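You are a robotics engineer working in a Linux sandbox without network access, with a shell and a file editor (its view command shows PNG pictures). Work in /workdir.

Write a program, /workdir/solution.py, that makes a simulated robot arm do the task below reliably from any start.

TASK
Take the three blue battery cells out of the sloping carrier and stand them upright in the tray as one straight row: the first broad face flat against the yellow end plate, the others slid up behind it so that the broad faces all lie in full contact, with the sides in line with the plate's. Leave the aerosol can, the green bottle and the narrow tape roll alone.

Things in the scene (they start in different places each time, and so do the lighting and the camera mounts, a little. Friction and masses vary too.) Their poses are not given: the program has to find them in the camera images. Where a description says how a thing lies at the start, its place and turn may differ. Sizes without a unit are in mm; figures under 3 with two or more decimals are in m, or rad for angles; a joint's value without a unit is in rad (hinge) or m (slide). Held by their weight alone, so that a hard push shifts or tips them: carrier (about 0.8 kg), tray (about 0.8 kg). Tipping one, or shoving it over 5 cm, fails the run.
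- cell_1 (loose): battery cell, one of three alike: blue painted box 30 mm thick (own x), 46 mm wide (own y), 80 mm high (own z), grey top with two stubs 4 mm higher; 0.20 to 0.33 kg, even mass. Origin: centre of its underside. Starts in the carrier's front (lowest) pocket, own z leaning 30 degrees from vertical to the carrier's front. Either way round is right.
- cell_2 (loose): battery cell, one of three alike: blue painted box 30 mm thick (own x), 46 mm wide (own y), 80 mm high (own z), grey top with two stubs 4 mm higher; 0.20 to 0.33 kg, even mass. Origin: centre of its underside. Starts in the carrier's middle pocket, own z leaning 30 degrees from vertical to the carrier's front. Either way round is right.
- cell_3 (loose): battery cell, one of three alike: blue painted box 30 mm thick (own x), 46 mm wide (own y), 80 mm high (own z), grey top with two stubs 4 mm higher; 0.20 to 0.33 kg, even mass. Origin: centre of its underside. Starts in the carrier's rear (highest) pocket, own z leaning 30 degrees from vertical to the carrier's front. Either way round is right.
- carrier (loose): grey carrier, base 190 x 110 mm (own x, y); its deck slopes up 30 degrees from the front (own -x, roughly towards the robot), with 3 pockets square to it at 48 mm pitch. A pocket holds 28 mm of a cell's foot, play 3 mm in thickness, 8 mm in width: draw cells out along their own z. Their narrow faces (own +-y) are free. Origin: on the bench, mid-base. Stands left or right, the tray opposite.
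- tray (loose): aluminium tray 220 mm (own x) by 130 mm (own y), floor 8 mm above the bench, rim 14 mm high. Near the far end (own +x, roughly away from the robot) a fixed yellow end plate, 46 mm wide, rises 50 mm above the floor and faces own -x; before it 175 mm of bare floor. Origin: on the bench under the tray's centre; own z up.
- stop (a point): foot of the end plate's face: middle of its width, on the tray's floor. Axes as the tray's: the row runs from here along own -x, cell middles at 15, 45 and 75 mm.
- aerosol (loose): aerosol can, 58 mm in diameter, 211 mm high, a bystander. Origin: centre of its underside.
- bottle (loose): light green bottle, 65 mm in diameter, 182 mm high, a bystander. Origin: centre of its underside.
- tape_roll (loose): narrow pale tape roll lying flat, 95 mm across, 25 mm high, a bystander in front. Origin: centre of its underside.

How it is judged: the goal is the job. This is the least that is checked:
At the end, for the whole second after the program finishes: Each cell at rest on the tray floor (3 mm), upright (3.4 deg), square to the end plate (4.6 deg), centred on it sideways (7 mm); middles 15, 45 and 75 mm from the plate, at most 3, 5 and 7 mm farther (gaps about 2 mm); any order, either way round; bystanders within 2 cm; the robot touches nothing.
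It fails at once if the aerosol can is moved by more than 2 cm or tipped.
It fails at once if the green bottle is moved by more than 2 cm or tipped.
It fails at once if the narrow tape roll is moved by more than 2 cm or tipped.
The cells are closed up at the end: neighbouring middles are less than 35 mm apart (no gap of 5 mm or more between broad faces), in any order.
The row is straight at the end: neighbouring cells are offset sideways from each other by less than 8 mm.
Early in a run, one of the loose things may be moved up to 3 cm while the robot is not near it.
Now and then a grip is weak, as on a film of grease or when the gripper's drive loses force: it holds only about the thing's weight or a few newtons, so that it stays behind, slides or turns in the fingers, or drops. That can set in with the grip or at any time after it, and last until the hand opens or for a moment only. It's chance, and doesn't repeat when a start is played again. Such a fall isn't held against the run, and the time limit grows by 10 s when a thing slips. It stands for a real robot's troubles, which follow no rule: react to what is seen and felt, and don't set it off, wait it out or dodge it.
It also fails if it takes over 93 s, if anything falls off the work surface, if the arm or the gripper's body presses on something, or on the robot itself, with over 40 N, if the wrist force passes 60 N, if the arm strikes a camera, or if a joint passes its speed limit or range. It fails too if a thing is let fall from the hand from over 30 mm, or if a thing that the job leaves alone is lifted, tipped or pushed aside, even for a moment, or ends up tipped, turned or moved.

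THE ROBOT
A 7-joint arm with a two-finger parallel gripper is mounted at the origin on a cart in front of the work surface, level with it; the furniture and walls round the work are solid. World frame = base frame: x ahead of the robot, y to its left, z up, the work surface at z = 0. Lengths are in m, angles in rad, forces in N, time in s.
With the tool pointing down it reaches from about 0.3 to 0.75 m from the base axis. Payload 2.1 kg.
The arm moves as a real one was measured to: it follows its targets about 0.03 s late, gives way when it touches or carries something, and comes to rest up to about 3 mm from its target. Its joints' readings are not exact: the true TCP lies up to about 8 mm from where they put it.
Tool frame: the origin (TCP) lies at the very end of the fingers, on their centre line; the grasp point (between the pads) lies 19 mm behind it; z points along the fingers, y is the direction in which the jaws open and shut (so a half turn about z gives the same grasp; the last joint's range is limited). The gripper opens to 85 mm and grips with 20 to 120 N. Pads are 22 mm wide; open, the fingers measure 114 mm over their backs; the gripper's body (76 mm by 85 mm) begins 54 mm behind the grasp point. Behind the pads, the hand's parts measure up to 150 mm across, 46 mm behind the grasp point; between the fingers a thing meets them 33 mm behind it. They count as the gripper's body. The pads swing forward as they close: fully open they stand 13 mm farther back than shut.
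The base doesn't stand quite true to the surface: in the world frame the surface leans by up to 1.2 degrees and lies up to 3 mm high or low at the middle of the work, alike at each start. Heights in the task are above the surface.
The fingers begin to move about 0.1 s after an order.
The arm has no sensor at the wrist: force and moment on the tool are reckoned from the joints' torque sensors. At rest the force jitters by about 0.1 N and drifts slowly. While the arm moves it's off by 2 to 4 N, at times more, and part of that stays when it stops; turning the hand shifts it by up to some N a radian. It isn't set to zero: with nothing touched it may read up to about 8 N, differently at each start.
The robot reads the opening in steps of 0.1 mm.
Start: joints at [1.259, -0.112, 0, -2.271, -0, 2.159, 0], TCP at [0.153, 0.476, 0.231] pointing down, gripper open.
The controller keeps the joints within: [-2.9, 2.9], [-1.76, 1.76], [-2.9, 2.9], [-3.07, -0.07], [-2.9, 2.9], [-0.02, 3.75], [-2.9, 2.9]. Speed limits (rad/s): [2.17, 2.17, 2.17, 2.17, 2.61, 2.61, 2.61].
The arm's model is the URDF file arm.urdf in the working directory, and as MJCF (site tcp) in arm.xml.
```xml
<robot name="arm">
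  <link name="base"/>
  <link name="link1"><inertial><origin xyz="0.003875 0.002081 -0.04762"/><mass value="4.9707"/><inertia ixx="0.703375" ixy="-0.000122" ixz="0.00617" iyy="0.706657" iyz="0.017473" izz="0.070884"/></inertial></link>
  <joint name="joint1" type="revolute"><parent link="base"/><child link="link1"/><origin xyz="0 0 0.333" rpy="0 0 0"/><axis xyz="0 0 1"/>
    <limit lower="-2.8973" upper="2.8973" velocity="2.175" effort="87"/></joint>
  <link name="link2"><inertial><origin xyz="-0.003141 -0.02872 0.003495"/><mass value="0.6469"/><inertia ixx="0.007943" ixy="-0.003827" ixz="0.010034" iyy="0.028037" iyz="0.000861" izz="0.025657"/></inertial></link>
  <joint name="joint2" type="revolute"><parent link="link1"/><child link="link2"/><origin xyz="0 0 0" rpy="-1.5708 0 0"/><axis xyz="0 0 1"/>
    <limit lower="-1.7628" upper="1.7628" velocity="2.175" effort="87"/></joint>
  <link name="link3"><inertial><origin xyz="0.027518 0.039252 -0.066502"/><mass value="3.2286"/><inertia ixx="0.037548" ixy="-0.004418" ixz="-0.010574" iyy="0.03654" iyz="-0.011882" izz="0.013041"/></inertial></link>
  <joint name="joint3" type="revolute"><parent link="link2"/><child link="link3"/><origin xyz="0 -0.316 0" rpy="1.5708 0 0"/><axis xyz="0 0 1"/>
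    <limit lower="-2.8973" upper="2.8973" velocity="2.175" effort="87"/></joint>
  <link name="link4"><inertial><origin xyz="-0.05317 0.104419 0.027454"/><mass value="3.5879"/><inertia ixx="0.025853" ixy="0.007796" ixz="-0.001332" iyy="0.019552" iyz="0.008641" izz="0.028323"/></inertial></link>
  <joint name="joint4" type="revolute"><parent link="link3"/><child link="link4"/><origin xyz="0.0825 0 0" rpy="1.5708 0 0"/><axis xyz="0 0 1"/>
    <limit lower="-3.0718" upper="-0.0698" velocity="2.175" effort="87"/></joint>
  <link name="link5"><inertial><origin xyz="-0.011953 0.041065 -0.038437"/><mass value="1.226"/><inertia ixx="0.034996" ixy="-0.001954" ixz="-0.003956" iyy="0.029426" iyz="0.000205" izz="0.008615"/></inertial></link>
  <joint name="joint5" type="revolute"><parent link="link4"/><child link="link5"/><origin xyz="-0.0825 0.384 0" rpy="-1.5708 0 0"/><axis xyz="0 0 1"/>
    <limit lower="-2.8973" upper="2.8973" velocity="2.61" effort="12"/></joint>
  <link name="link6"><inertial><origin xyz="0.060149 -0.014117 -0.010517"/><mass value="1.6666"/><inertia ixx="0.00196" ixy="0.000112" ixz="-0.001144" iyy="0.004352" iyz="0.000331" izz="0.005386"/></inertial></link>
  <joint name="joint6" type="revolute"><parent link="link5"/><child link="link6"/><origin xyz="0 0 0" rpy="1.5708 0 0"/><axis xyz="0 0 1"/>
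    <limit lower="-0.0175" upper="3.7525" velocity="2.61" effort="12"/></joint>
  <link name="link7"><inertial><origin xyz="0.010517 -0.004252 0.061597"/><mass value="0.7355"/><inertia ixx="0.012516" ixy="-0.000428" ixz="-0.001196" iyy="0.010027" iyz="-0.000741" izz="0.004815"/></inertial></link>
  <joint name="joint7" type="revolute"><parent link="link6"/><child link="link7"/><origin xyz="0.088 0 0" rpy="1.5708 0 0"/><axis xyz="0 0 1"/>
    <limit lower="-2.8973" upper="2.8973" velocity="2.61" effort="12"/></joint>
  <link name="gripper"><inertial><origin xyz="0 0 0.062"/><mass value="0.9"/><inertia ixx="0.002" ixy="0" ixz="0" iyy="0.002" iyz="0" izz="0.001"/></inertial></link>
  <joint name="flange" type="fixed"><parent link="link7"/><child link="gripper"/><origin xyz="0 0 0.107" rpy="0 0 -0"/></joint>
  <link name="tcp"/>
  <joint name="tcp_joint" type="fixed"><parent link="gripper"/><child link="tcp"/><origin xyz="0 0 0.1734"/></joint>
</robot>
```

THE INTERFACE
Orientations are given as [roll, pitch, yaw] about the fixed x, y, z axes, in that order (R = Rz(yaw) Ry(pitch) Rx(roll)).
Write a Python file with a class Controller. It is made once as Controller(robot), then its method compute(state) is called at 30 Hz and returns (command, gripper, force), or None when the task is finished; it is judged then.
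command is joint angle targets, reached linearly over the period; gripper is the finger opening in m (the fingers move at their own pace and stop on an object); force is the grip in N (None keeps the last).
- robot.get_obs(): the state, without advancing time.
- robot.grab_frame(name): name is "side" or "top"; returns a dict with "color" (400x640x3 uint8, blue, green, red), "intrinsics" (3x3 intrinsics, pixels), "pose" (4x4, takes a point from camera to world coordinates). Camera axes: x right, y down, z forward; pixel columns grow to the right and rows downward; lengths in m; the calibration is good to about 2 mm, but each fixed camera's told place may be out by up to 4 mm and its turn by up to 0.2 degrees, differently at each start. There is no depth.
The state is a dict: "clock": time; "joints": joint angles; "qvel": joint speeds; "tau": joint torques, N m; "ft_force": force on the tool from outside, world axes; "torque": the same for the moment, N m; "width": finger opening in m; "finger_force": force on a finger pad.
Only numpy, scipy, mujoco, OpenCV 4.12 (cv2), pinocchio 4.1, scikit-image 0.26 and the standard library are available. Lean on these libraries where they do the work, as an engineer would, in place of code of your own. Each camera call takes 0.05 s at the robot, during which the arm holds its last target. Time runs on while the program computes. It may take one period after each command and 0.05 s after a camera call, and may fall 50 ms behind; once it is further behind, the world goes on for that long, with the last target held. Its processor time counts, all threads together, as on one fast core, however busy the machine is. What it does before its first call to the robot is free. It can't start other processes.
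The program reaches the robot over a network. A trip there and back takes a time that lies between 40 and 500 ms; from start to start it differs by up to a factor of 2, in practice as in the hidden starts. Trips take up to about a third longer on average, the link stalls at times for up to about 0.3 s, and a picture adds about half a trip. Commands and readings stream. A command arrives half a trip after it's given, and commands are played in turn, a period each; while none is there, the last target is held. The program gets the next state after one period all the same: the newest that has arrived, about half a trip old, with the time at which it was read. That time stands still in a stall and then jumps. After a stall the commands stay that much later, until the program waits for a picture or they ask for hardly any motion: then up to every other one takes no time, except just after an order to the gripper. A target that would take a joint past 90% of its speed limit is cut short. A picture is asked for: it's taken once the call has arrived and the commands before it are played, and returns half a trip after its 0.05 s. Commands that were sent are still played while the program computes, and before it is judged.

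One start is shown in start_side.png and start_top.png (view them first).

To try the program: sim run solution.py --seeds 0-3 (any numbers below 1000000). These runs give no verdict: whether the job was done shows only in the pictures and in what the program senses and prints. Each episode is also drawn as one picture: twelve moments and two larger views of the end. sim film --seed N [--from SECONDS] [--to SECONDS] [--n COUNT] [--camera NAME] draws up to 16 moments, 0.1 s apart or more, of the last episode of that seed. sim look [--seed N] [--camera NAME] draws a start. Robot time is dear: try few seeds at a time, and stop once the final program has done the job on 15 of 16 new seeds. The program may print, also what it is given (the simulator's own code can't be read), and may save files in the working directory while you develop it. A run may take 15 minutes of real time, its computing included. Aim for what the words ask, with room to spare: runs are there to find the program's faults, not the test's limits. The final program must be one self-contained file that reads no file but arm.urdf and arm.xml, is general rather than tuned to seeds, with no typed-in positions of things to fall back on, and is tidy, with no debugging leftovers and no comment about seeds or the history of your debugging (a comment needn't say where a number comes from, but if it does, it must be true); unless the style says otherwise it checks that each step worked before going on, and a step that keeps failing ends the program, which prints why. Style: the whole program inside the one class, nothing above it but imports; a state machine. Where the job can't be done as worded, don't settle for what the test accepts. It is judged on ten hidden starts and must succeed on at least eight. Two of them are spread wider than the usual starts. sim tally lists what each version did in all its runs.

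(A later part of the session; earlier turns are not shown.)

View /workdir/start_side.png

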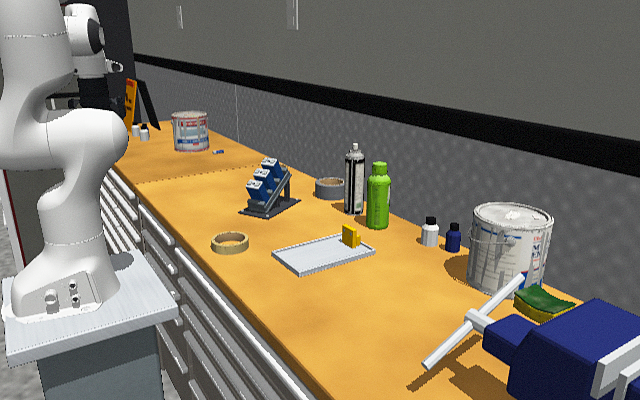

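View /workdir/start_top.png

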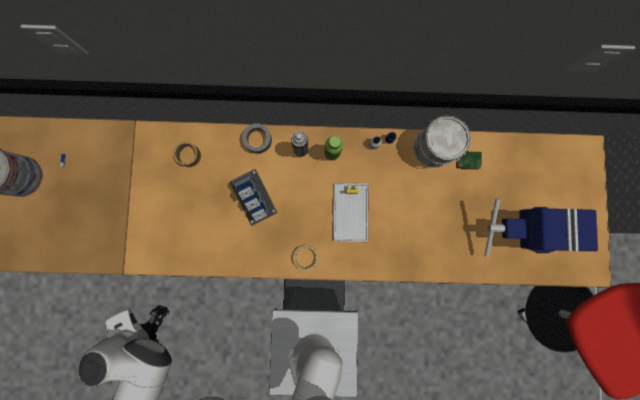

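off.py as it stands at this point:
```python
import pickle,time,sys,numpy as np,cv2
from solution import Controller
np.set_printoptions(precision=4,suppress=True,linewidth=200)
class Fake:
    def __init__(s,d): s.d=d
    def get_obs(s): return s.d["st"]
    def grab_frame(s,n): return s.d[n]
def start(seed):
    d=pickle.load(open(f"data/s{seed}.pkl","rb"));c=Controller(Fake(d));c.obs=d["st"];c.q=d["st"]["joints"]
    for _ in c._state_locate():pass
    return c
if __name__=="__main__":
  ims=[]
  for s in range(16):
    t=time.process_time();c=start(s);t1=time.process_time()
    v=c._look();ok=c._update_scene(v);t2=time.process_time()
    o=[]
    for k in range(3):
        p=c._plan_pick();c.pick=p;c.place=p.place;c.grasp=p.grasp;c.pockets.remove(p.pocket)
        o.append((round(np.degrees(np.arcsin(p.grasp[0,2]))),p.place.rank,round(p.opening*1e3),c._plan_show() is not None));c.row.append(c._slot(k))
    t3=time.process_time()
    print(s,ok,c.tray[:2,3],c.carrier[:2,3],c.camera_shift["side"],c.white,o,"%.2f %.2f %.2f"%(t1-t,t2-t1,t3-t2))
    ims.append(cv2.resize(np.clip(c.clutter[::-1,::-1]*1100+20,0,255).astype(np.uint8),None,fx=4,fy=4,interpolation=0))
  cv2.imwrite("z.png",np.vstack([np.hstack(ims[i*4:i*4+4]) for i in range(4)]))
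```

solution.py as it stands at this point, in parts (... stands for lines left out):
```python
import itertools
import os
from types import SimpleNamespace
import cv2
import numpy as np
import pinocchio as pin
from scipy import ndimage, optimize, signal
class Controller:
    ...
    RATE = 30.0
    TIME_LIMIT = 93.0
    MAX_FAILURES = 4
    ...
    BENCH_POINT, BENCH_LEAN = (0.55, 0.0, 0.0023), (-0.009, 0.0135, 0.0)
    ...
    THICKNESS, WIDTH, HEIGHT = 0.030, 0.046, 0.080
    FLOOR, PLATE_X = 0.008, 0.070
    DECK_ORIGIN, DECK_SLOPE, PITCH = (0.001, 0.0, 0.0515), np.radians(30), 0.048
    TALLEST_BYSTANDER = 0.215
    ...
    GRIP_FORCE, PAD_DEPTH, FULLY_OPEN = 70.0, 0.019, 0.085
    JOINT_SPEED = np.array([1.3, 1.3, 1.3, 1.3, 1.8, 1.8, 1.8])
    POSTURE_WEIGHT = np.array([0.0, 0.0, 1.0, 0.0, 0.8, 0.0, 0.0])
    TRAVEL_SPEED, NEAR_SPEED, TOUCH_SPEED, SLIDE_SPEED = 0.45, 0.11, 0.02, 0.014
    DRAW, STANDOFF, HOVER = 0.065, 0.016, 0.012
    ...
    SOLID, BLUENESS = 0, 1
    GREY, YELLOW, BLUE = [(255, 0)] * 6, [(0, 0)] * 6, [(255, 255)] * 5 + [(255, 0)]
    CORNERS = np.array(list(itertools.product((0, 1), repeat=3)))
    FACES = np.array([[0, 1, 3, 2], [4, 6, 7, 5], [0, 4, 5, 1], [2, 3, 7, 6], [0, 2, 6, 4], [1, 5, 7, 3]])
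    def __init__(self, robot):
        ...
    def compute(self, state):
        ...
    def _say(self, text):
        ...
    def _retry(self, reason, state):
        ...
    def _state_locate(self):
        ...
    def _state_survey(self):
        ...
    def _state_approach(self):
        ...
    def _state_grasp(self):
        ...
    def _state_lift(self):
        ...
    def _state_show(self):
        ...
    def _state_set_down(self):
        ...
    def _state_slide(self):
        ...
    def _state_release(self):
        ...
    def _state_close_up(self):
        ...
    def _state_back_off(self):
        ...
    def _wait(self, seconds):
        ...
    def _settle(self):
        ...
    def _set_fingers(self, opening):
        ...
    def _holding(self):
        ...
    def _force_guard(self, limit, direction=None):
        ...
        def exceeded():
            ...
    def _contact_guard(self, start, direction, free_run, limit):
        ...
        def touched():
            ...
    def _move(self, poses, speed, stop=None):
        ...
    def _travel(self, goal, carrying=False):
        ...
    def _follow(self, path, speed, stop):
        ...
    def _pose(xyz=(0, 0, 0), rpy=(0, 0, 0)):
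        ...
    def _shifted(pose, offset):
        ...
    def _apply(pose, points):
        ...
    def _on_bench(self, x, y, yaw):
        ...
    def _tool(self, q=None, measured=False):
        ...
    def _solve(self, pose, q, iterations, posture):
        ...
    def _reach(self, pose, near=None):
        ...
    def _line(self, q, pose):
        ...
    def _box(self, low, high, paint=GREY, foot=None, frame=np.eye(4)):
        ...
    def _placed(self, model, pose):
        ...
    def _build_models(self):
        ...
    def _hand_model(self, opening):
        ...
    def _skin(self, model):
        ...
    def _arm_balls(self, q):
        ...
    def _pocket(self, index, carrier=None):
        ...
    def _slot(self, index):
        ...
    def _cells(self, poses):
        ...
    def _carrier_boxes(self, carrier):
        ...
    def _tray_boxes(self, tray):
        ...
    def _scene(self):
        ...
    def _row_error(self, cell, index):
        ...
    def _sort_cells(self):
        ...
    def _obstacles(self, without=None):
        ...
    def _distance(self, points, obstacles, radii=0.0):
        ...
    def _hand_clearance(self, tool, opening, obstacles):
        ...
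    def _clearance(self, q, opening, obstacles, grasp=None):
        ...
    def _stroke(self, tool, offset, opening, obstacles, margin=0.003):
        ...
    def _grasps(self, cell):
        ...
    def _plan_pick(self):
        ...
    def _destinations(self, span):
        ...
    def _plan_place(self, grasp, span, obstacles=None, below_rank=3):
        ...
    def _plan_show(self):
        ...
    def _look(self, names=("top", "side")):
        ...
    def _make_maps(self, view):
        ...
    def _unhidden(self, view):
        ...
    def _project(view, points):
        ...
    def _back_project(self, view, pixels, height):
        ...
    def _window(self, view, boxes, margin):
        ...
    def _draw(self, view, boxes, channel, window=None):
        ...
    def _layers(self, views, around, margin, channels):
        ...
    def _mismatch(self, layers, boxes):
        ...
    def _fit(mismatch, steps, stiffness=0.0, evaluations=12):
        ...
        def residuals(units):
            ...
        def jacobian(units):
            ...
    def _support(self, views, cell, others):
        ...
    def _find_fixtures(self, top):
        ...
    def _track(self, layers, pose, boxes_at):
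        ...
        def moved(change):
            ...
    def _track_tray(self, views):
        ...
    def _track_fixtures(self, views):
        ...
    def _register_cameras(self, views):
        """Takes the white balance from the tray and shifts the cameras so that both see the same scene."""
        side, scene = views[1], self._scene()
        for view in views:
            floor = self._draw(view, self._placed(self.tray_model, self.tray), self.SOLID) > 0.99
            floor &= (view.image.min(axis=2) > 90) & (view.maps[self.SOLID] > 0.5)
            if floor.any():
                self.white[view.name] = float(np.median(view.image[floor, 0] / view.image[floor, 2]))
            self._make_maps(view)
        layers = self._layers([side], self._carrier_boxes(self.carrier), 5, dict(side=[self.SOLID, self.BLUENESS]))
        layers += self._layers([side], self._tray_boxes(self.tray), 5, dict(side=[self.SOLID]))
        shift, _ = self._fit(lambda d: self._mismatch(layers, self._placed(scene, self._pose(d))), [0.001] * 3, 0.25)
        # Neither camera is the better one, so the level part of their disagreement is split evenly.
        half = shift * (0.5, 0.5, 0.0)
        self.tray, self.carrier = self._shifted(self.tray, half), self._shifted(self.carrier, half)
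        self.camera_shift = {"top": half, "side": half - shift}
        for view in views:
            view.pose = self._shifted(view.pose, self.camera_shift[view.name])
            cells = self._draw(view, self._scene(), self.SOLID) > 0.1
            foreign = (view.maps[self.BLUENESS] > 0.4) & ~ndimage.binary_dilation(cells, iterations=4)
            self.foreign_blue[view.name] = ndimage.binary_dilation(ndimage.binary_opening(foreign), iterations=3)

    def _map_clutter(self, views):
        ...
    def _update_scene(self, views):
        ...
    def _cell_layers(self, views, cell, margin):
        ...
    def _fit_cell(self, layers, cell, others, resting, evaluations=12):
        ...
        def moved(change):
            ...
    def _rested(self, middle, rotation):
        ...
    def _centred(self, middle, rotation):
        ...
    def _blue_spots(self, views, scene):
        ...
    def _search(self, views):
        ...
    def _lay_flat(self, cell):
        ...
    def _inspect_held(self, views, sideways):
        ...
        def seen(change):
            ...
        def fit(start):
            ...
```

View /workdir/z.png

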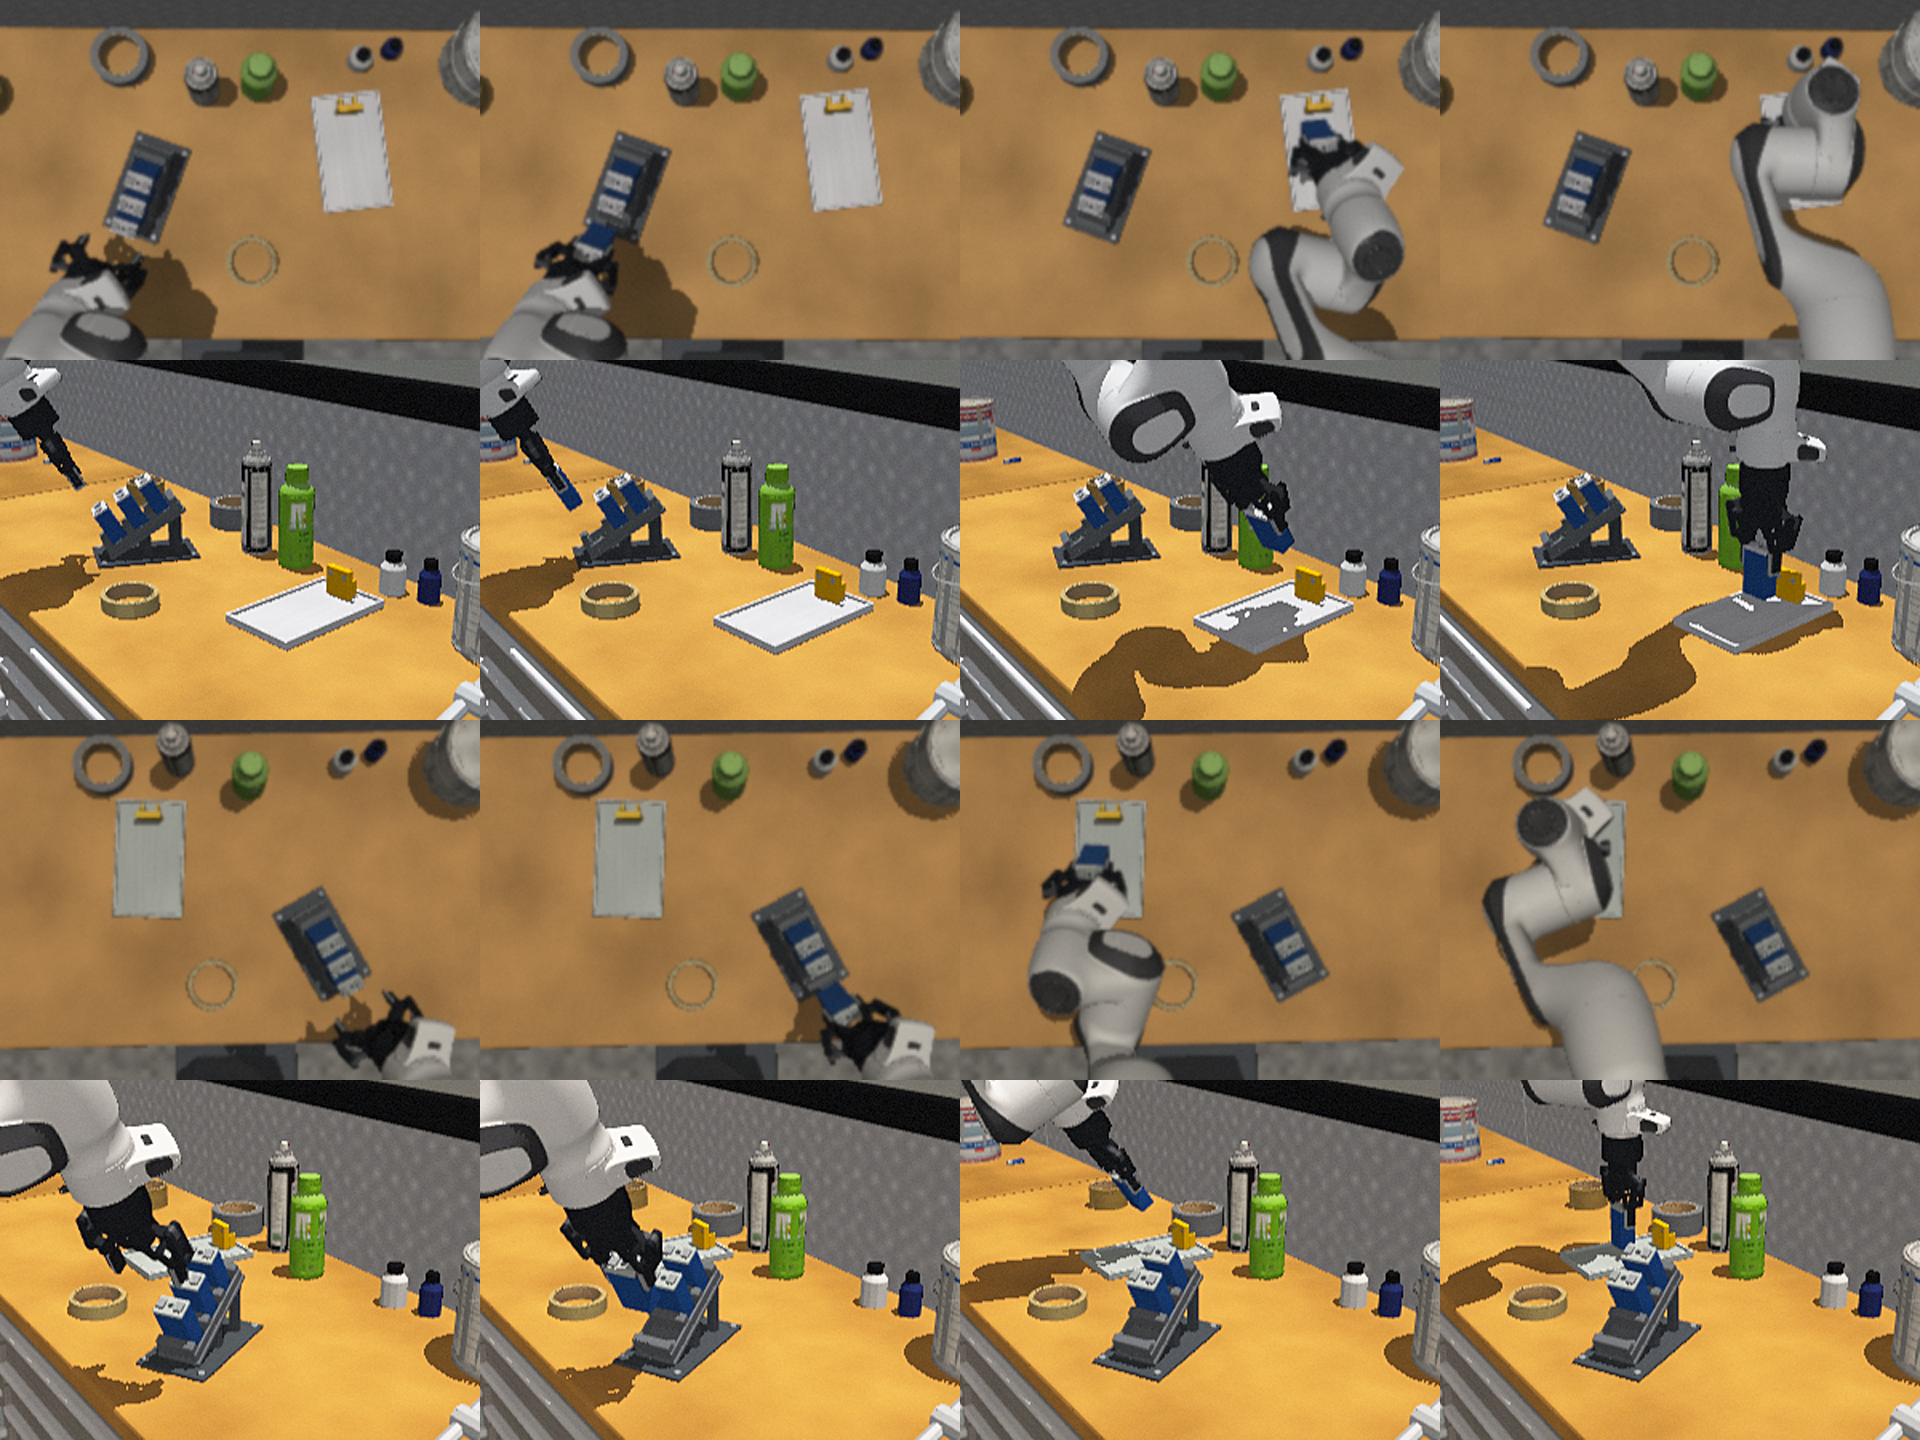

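```bash
cd /workdir; python - <<'E'
s=open("solution.py").read()
a=s.index("        shift, _ = self._fit(lambda d: self._mismatch(layers, self._placed(scene")
b=s.index("        self.tray, self.carrier = self._shifted(self.tray, half)")
s=s[:a]+'''        sight = (self.tray + self.carrier)[:3, 3] / 2 - side.pose[:3, 3]
        axes = np.array([np.cross(sight, (0, 0, 1)) / np.linalg.norm(sight[:2]), (0, 0, 1)])
        change, _ = self._fit(lambda d: self._mismatch(layers, self._placed(scene, self._pose(d @ axes))), (0.001, 0.001))
        # Neither camera is the better one, so the level part of their disagreement is split evenly.
        shift, half = change @ axes, change[0] * axes[0] / 2
'''+s[b:]
open("solution.py","w").write(s)
E
cat > t.py <<'E'
from off import *
c=start(8);c._update_scene(c._look());print(c.pockets,c.carrier,c.tray)
for k in range(3):
  cell=c._pocket(k);ob=c._obstacles()
  for g,sp in c._grasps(cell)[:8]:
    t=cell@g;q=c._reach(t);print(k,g[0,2].round(2),c._hand_clearance(t,.082,ob),q, None if q is None else (c._clearance(q,.082,ob),c._reach(c._shifted(t,.065*cell[:3,2]),q)), c._plan_place(g,sp) is not None)
cv2.imwrite("z.png",cv2.resize(np.clip(c.clutter[::-1,::-1]*1100+20,0,255).astype(np.uint8),None,fx=4,fy=4,interpolation=0))
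E
python t.py
```

View /workdir/z.png

```text
[] [[ 0.9357 -0.3525  0.0135  0.5263]
 [ 0.3524  0.9358  0.009   0.2278]
 [-0.0158 -0.0037  0.9999  0.0006]
 [ 0.      0.      0.      1.    ]] [[ 0.998   0.0617  0.0135  0.5551]
 [-0.0619  0.998   0.009  -0.2128]
 [-0.0129 -0.0098  0.9999  0.0042]
 [ 0.      0.      0.      1.    ]]
0 0.0 0.024522799072254946 [ 0.5467  0.1958 -0.0791 -2.7426  0.1428  3.4452 -0.0355] (np.float64(0.024521265941192496), array([-0.0287, -0.0935,  0.4966, -2.8635,  0.1062,  3.2863,  0.0072])) True
0 0.0 0.024522799072254936 [ 0.9692  0.2339 -0.6221 -2.7281 -0.3854  3.4524 -2.7086] (np.float64(0.02450511097770283), array([-0.2611, -0.1005,  0.5921, -2.8449, -0.4479,  3.2837, -2.6998])) True
0 0.0 0.029631100857140075 [ 0.5558  0.1718 -0.0835 -2.7544  0.1593  3.4335 -0.0484] (np.float64(0.029629412196860844), array([ 0.0364, -0.1207,  0.4034, -2.8738, -0.0077,  3.2686,  0.0961])) True
0 0.26 0.023067649597443368 None None True
0 -0.26 0.023067649597443347 [ 0.4404  0.145  -0.0293 -2.5849 -0.0717  2.9749  0.1205] (np.float64(0.023067569753791303), array([ 0.4105, -0.0917,  0.0089, -2.6808, -0.0567,  2.834 ,  0.1106])) True
0 0.0 0.029631100857140068 [ 1.0106  0.2111 -0.6644 -2.7404 -0.3887  3.4399 -2.7097] (np.float64(0.02960728542204987), array([-0.0738, -0.1193,  0.4028, -2.8536, -0.457 ,  3.2646, -2.6963])) True
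0 0.0 0.03 [ 0.5662  0.1477 -0.0881 -2.7657  0.18    3.4213 -0.0648] (0.03, array([ 0.1011, -0.1465,  0.3195, -2.8821, -0.0858,  3.25  ,  0.1557])) True
0 -0.26 0.023067649597443347 [-0.2135  0.1802  0.5574 -2.5644 -0.4747  2.9435 -2.7218] (np.float64(0.023042484538091632), array([ 1.4112, -0.1674, -1.0525, -2.6636, -0.4452,  2.7976, -2.7515])) True
1 0.0 0.024522799072254922 [ 0.6158  0.1917 -0.1653 -2.6241  0.1189  3.3197 -0.0221] (np.float64(0.02451946454507562), array([ 0.1947, -0.0586,  0.1531, -2.7184, -0.389 ,  3.1704,  0.3803])) True
1 0.0 0.02452279907225491 [ 0.7295  0.2031 -0.3941 -2.6059 -0.4278  3.3186 -2.699 ] (np.float64(0.024516123501339516), array([ 0.3221, -0.0559,  0.0097, -2.7116, -0.4718,  3.166 , -2.6963])) True
1 0.0 0.029631100857140047 [ 0.6443  0.1702 -0.1908 -2.6351  0.1304  3.3087 -0.0309] (np.float64(0.02962678366162392), array([ 0.213 , -0.0838,  0.1545, -2.7329, -0.2958,  3.1585,  0.306 ])) True
1 0.26 0.023067649597443323 None None True
1 -0.26 0.02306764959744335 [ 0.4273  0.1728 -0.0162 -2.4476 -0.0488  2.8656  0.0963] (np.float64(0.02306762941304556), array([ 0.4145, -0.0399,  0.0022, -2.5358, -0.0442,  2.741 ,  0.0946])) True
1 0.0 0.02963110085714005 [ 0.7445  0.1806 -0.4096 -2.617  -0.4319  3.3069 -2.6988] (np.float64(0.02962254843501452), array([ 0.4201, -0.0795, -0.0868, -2.7203, -0.4685,  3.1497, -2.7016])) True
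1 0.0 0.03 [ 0.6823  0.1488 -0.2254 -2.6457  0.1435  3.2973 -0.0409] (0.03, array([ 0.2401, -0.1081,  0.1402, -2.7439, -0.2369,  3.1445,  0.2593])) True
1 -0.26 0.023067649597443358 [-0.3359  0.2359  0.6967 -2.4262 -0.4843  2.8227 -2.7288] (np.float64(0.023041730620945014), array([-1.2793,  0.3122,  1.6482, -2.4962, -0.6716,  2.6324, -2.6019])) True
2 0.0 0.024522799072254915 [ 0.5858  0.2058 -0.1767 -2.495  -0.0439  3.2045  0.1053] (np.float64(0.024520652585362044), array([ 0.3688, -0.0197,  0.015 , -2.5891, -0.2182,  3.0754,  0.2366])) True
2 0.0 0.024522799072254926 [ 0.4162  0.2065 -0.0806 -2.4731 -0.4605  3.192  -2.6954] (np.float64(0.024522001119221617), None) True
2 0.0 0.029631100857140002 [ 0.5915  0.1854 -0.1868 -2.5051 -0.07    3.1945  0.1263] (np.float64(0.029628962953943776), array([ 0.3609, -0.0407,  0.0269, -2.5973, -0.1987,  3.0626,  0.2209])) True
2 0.26 0.02306764959744332 [ 0.5518  0.3077 -0.1099 -2.6056  0.0762  3.6787  0.0174] (np.float64(0.02311355483960627), array([ 0.5157,  0.0614, -0.0327, -2.7279,  0.2127,  3.5631, -0.1073])) True
2 -0.26 0.023067649597443323 [ 0.4205  0.2154 -0.0111 -2.2994 -0.0357  2.76    0.0807] (np.float64(0.023067637564084774), array([ 0.4154,  0.022 , -0.0015, -2.3824, -0.0351,  2.6496,  0.0821])) True
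2 0.0 0.02963110085714002 [ 0.3947  0.1861 -0.0589 -2.4834 -0.4633  3.1812 -2.6956] (np.float64(0.02963048228404415), array([ 1.0985, -0.0513, -0.7399, -2.5875, -0.3841,  3.0515, -2.7783])) True
2 0.0 0.03 [ 0.5914  0.1648 -0.1927 -2.5146 -0.1047  3.1839  0.154 ] (0.03, array([ 0.3566, -0.0616,  0.035 , -2.6051, -0.1803,  3.0495,  0.2061])) True
2 -0.26 0.023067649597443333 [-0.3709  0.3045  0.7553 -2.2766 -0.5009  2.7049 -2.7323] (np.float64(0.02304618250457184), array([-1.0621,  0.2717,  1.4661, -2.3569, -0.532 ,  2.5764, -2.7101])) True
```

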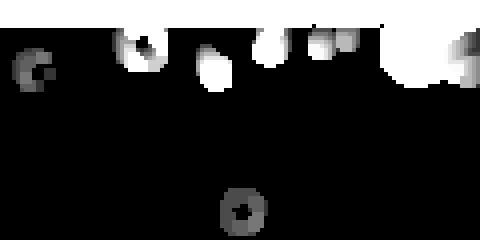

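```bash
cd /workdir; cat > t.py <<'E'
from off import *
ims=[]
for s in range(16):
  c=start(s);v=c._look();o=[]
  for k in range(3):
    c.pockets.remove(k);o+=[c._support(v[:1],c._pocket(k),c._scene()),c._support(v[1:],c._pocket(k),c._scene())];c.pockets.append(k)
  print(s,np.round(o,2),c.camera_shift["side"])
  if s in (6,8,9,10):
    r=[]
    for w in v:
      win=c._window(w,c._carrier_boxes(c.carrier),4)
      for m in (w.maps[1][win],c._draw(w,c._scene(),1,win)): r.append(cv2.resize((m*180).astype(np.uint8),(300,300),interpolation=0))
    ims.append(np.hstack(r))
cv2.imwrite("z.png",np.vstack(ims))
E
python t.py
```

View /workdir/z.png

```text
0 [0.72 0.86 0.77 0.88 0.86 0.87] [ 0.0015 -0.001   0.0026]
1 [0.73 0.91 0.74 0.92 0.89 0.89] [-0.0034  0.002   0.0031]
2 [0.61 0.81 0.62 0.85 0.75 0.84] [ 0.0021 -0.0012 -0.0038]
3 [0.71 0.88 0.81 0.9  0.87 0.89] [ 0.0005 -0.0003  0.0009]
4 [0.68 0.6  0.72 0.67 0.81 0.72] [-0.0017  0.001   0.0011]
5 [0.64 0.89 0.68 0.9  0.76 0.89] [ 0.0003 -0.0002 -0.0038]
6 [0.26 0.82 0.25 0.82 0.38 0.85] [-0.0005  0.0003 -0.004 ]
7 [0.68 0.87 0.73 0.85 0.81 0.72] [ 0.0022 -0.0014 -0.0007]
8 [0.59 0.21 0.6  0.31 0.73 0.42] [-0.0018  0.0011  0.0017]
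9 [0.66 0.4  0.69 0.52 0.81 0.67] [ 0.0035 -0.0019  0.0004]
10 [0.56 0.86 0.57 0.87 0.7  0.85] [ 0.001  -0.0007 -0.0027]
11 [0.79 0.84 0.79 0.86 0.9  0.89] [-0.0014  0.0008 -0.006 ]
12 [0.68 0.87 0.71 0.91 0.77 0.9 ] [ 0.0012 -0.0006  0.0007]
13 [0.37 0.87 0.39 0.93 0.56 0.9 ] [ 0.001  -0.0007 -0.0008]
14 [0.66 0.9  0.69 0.91 0.82 0.89] [-0.0008  0.0004  0.0028]
15 [0.33 0.86 0.35 0.86 0.46 0.87] [-0.0003  0.0002  0.0026]
```

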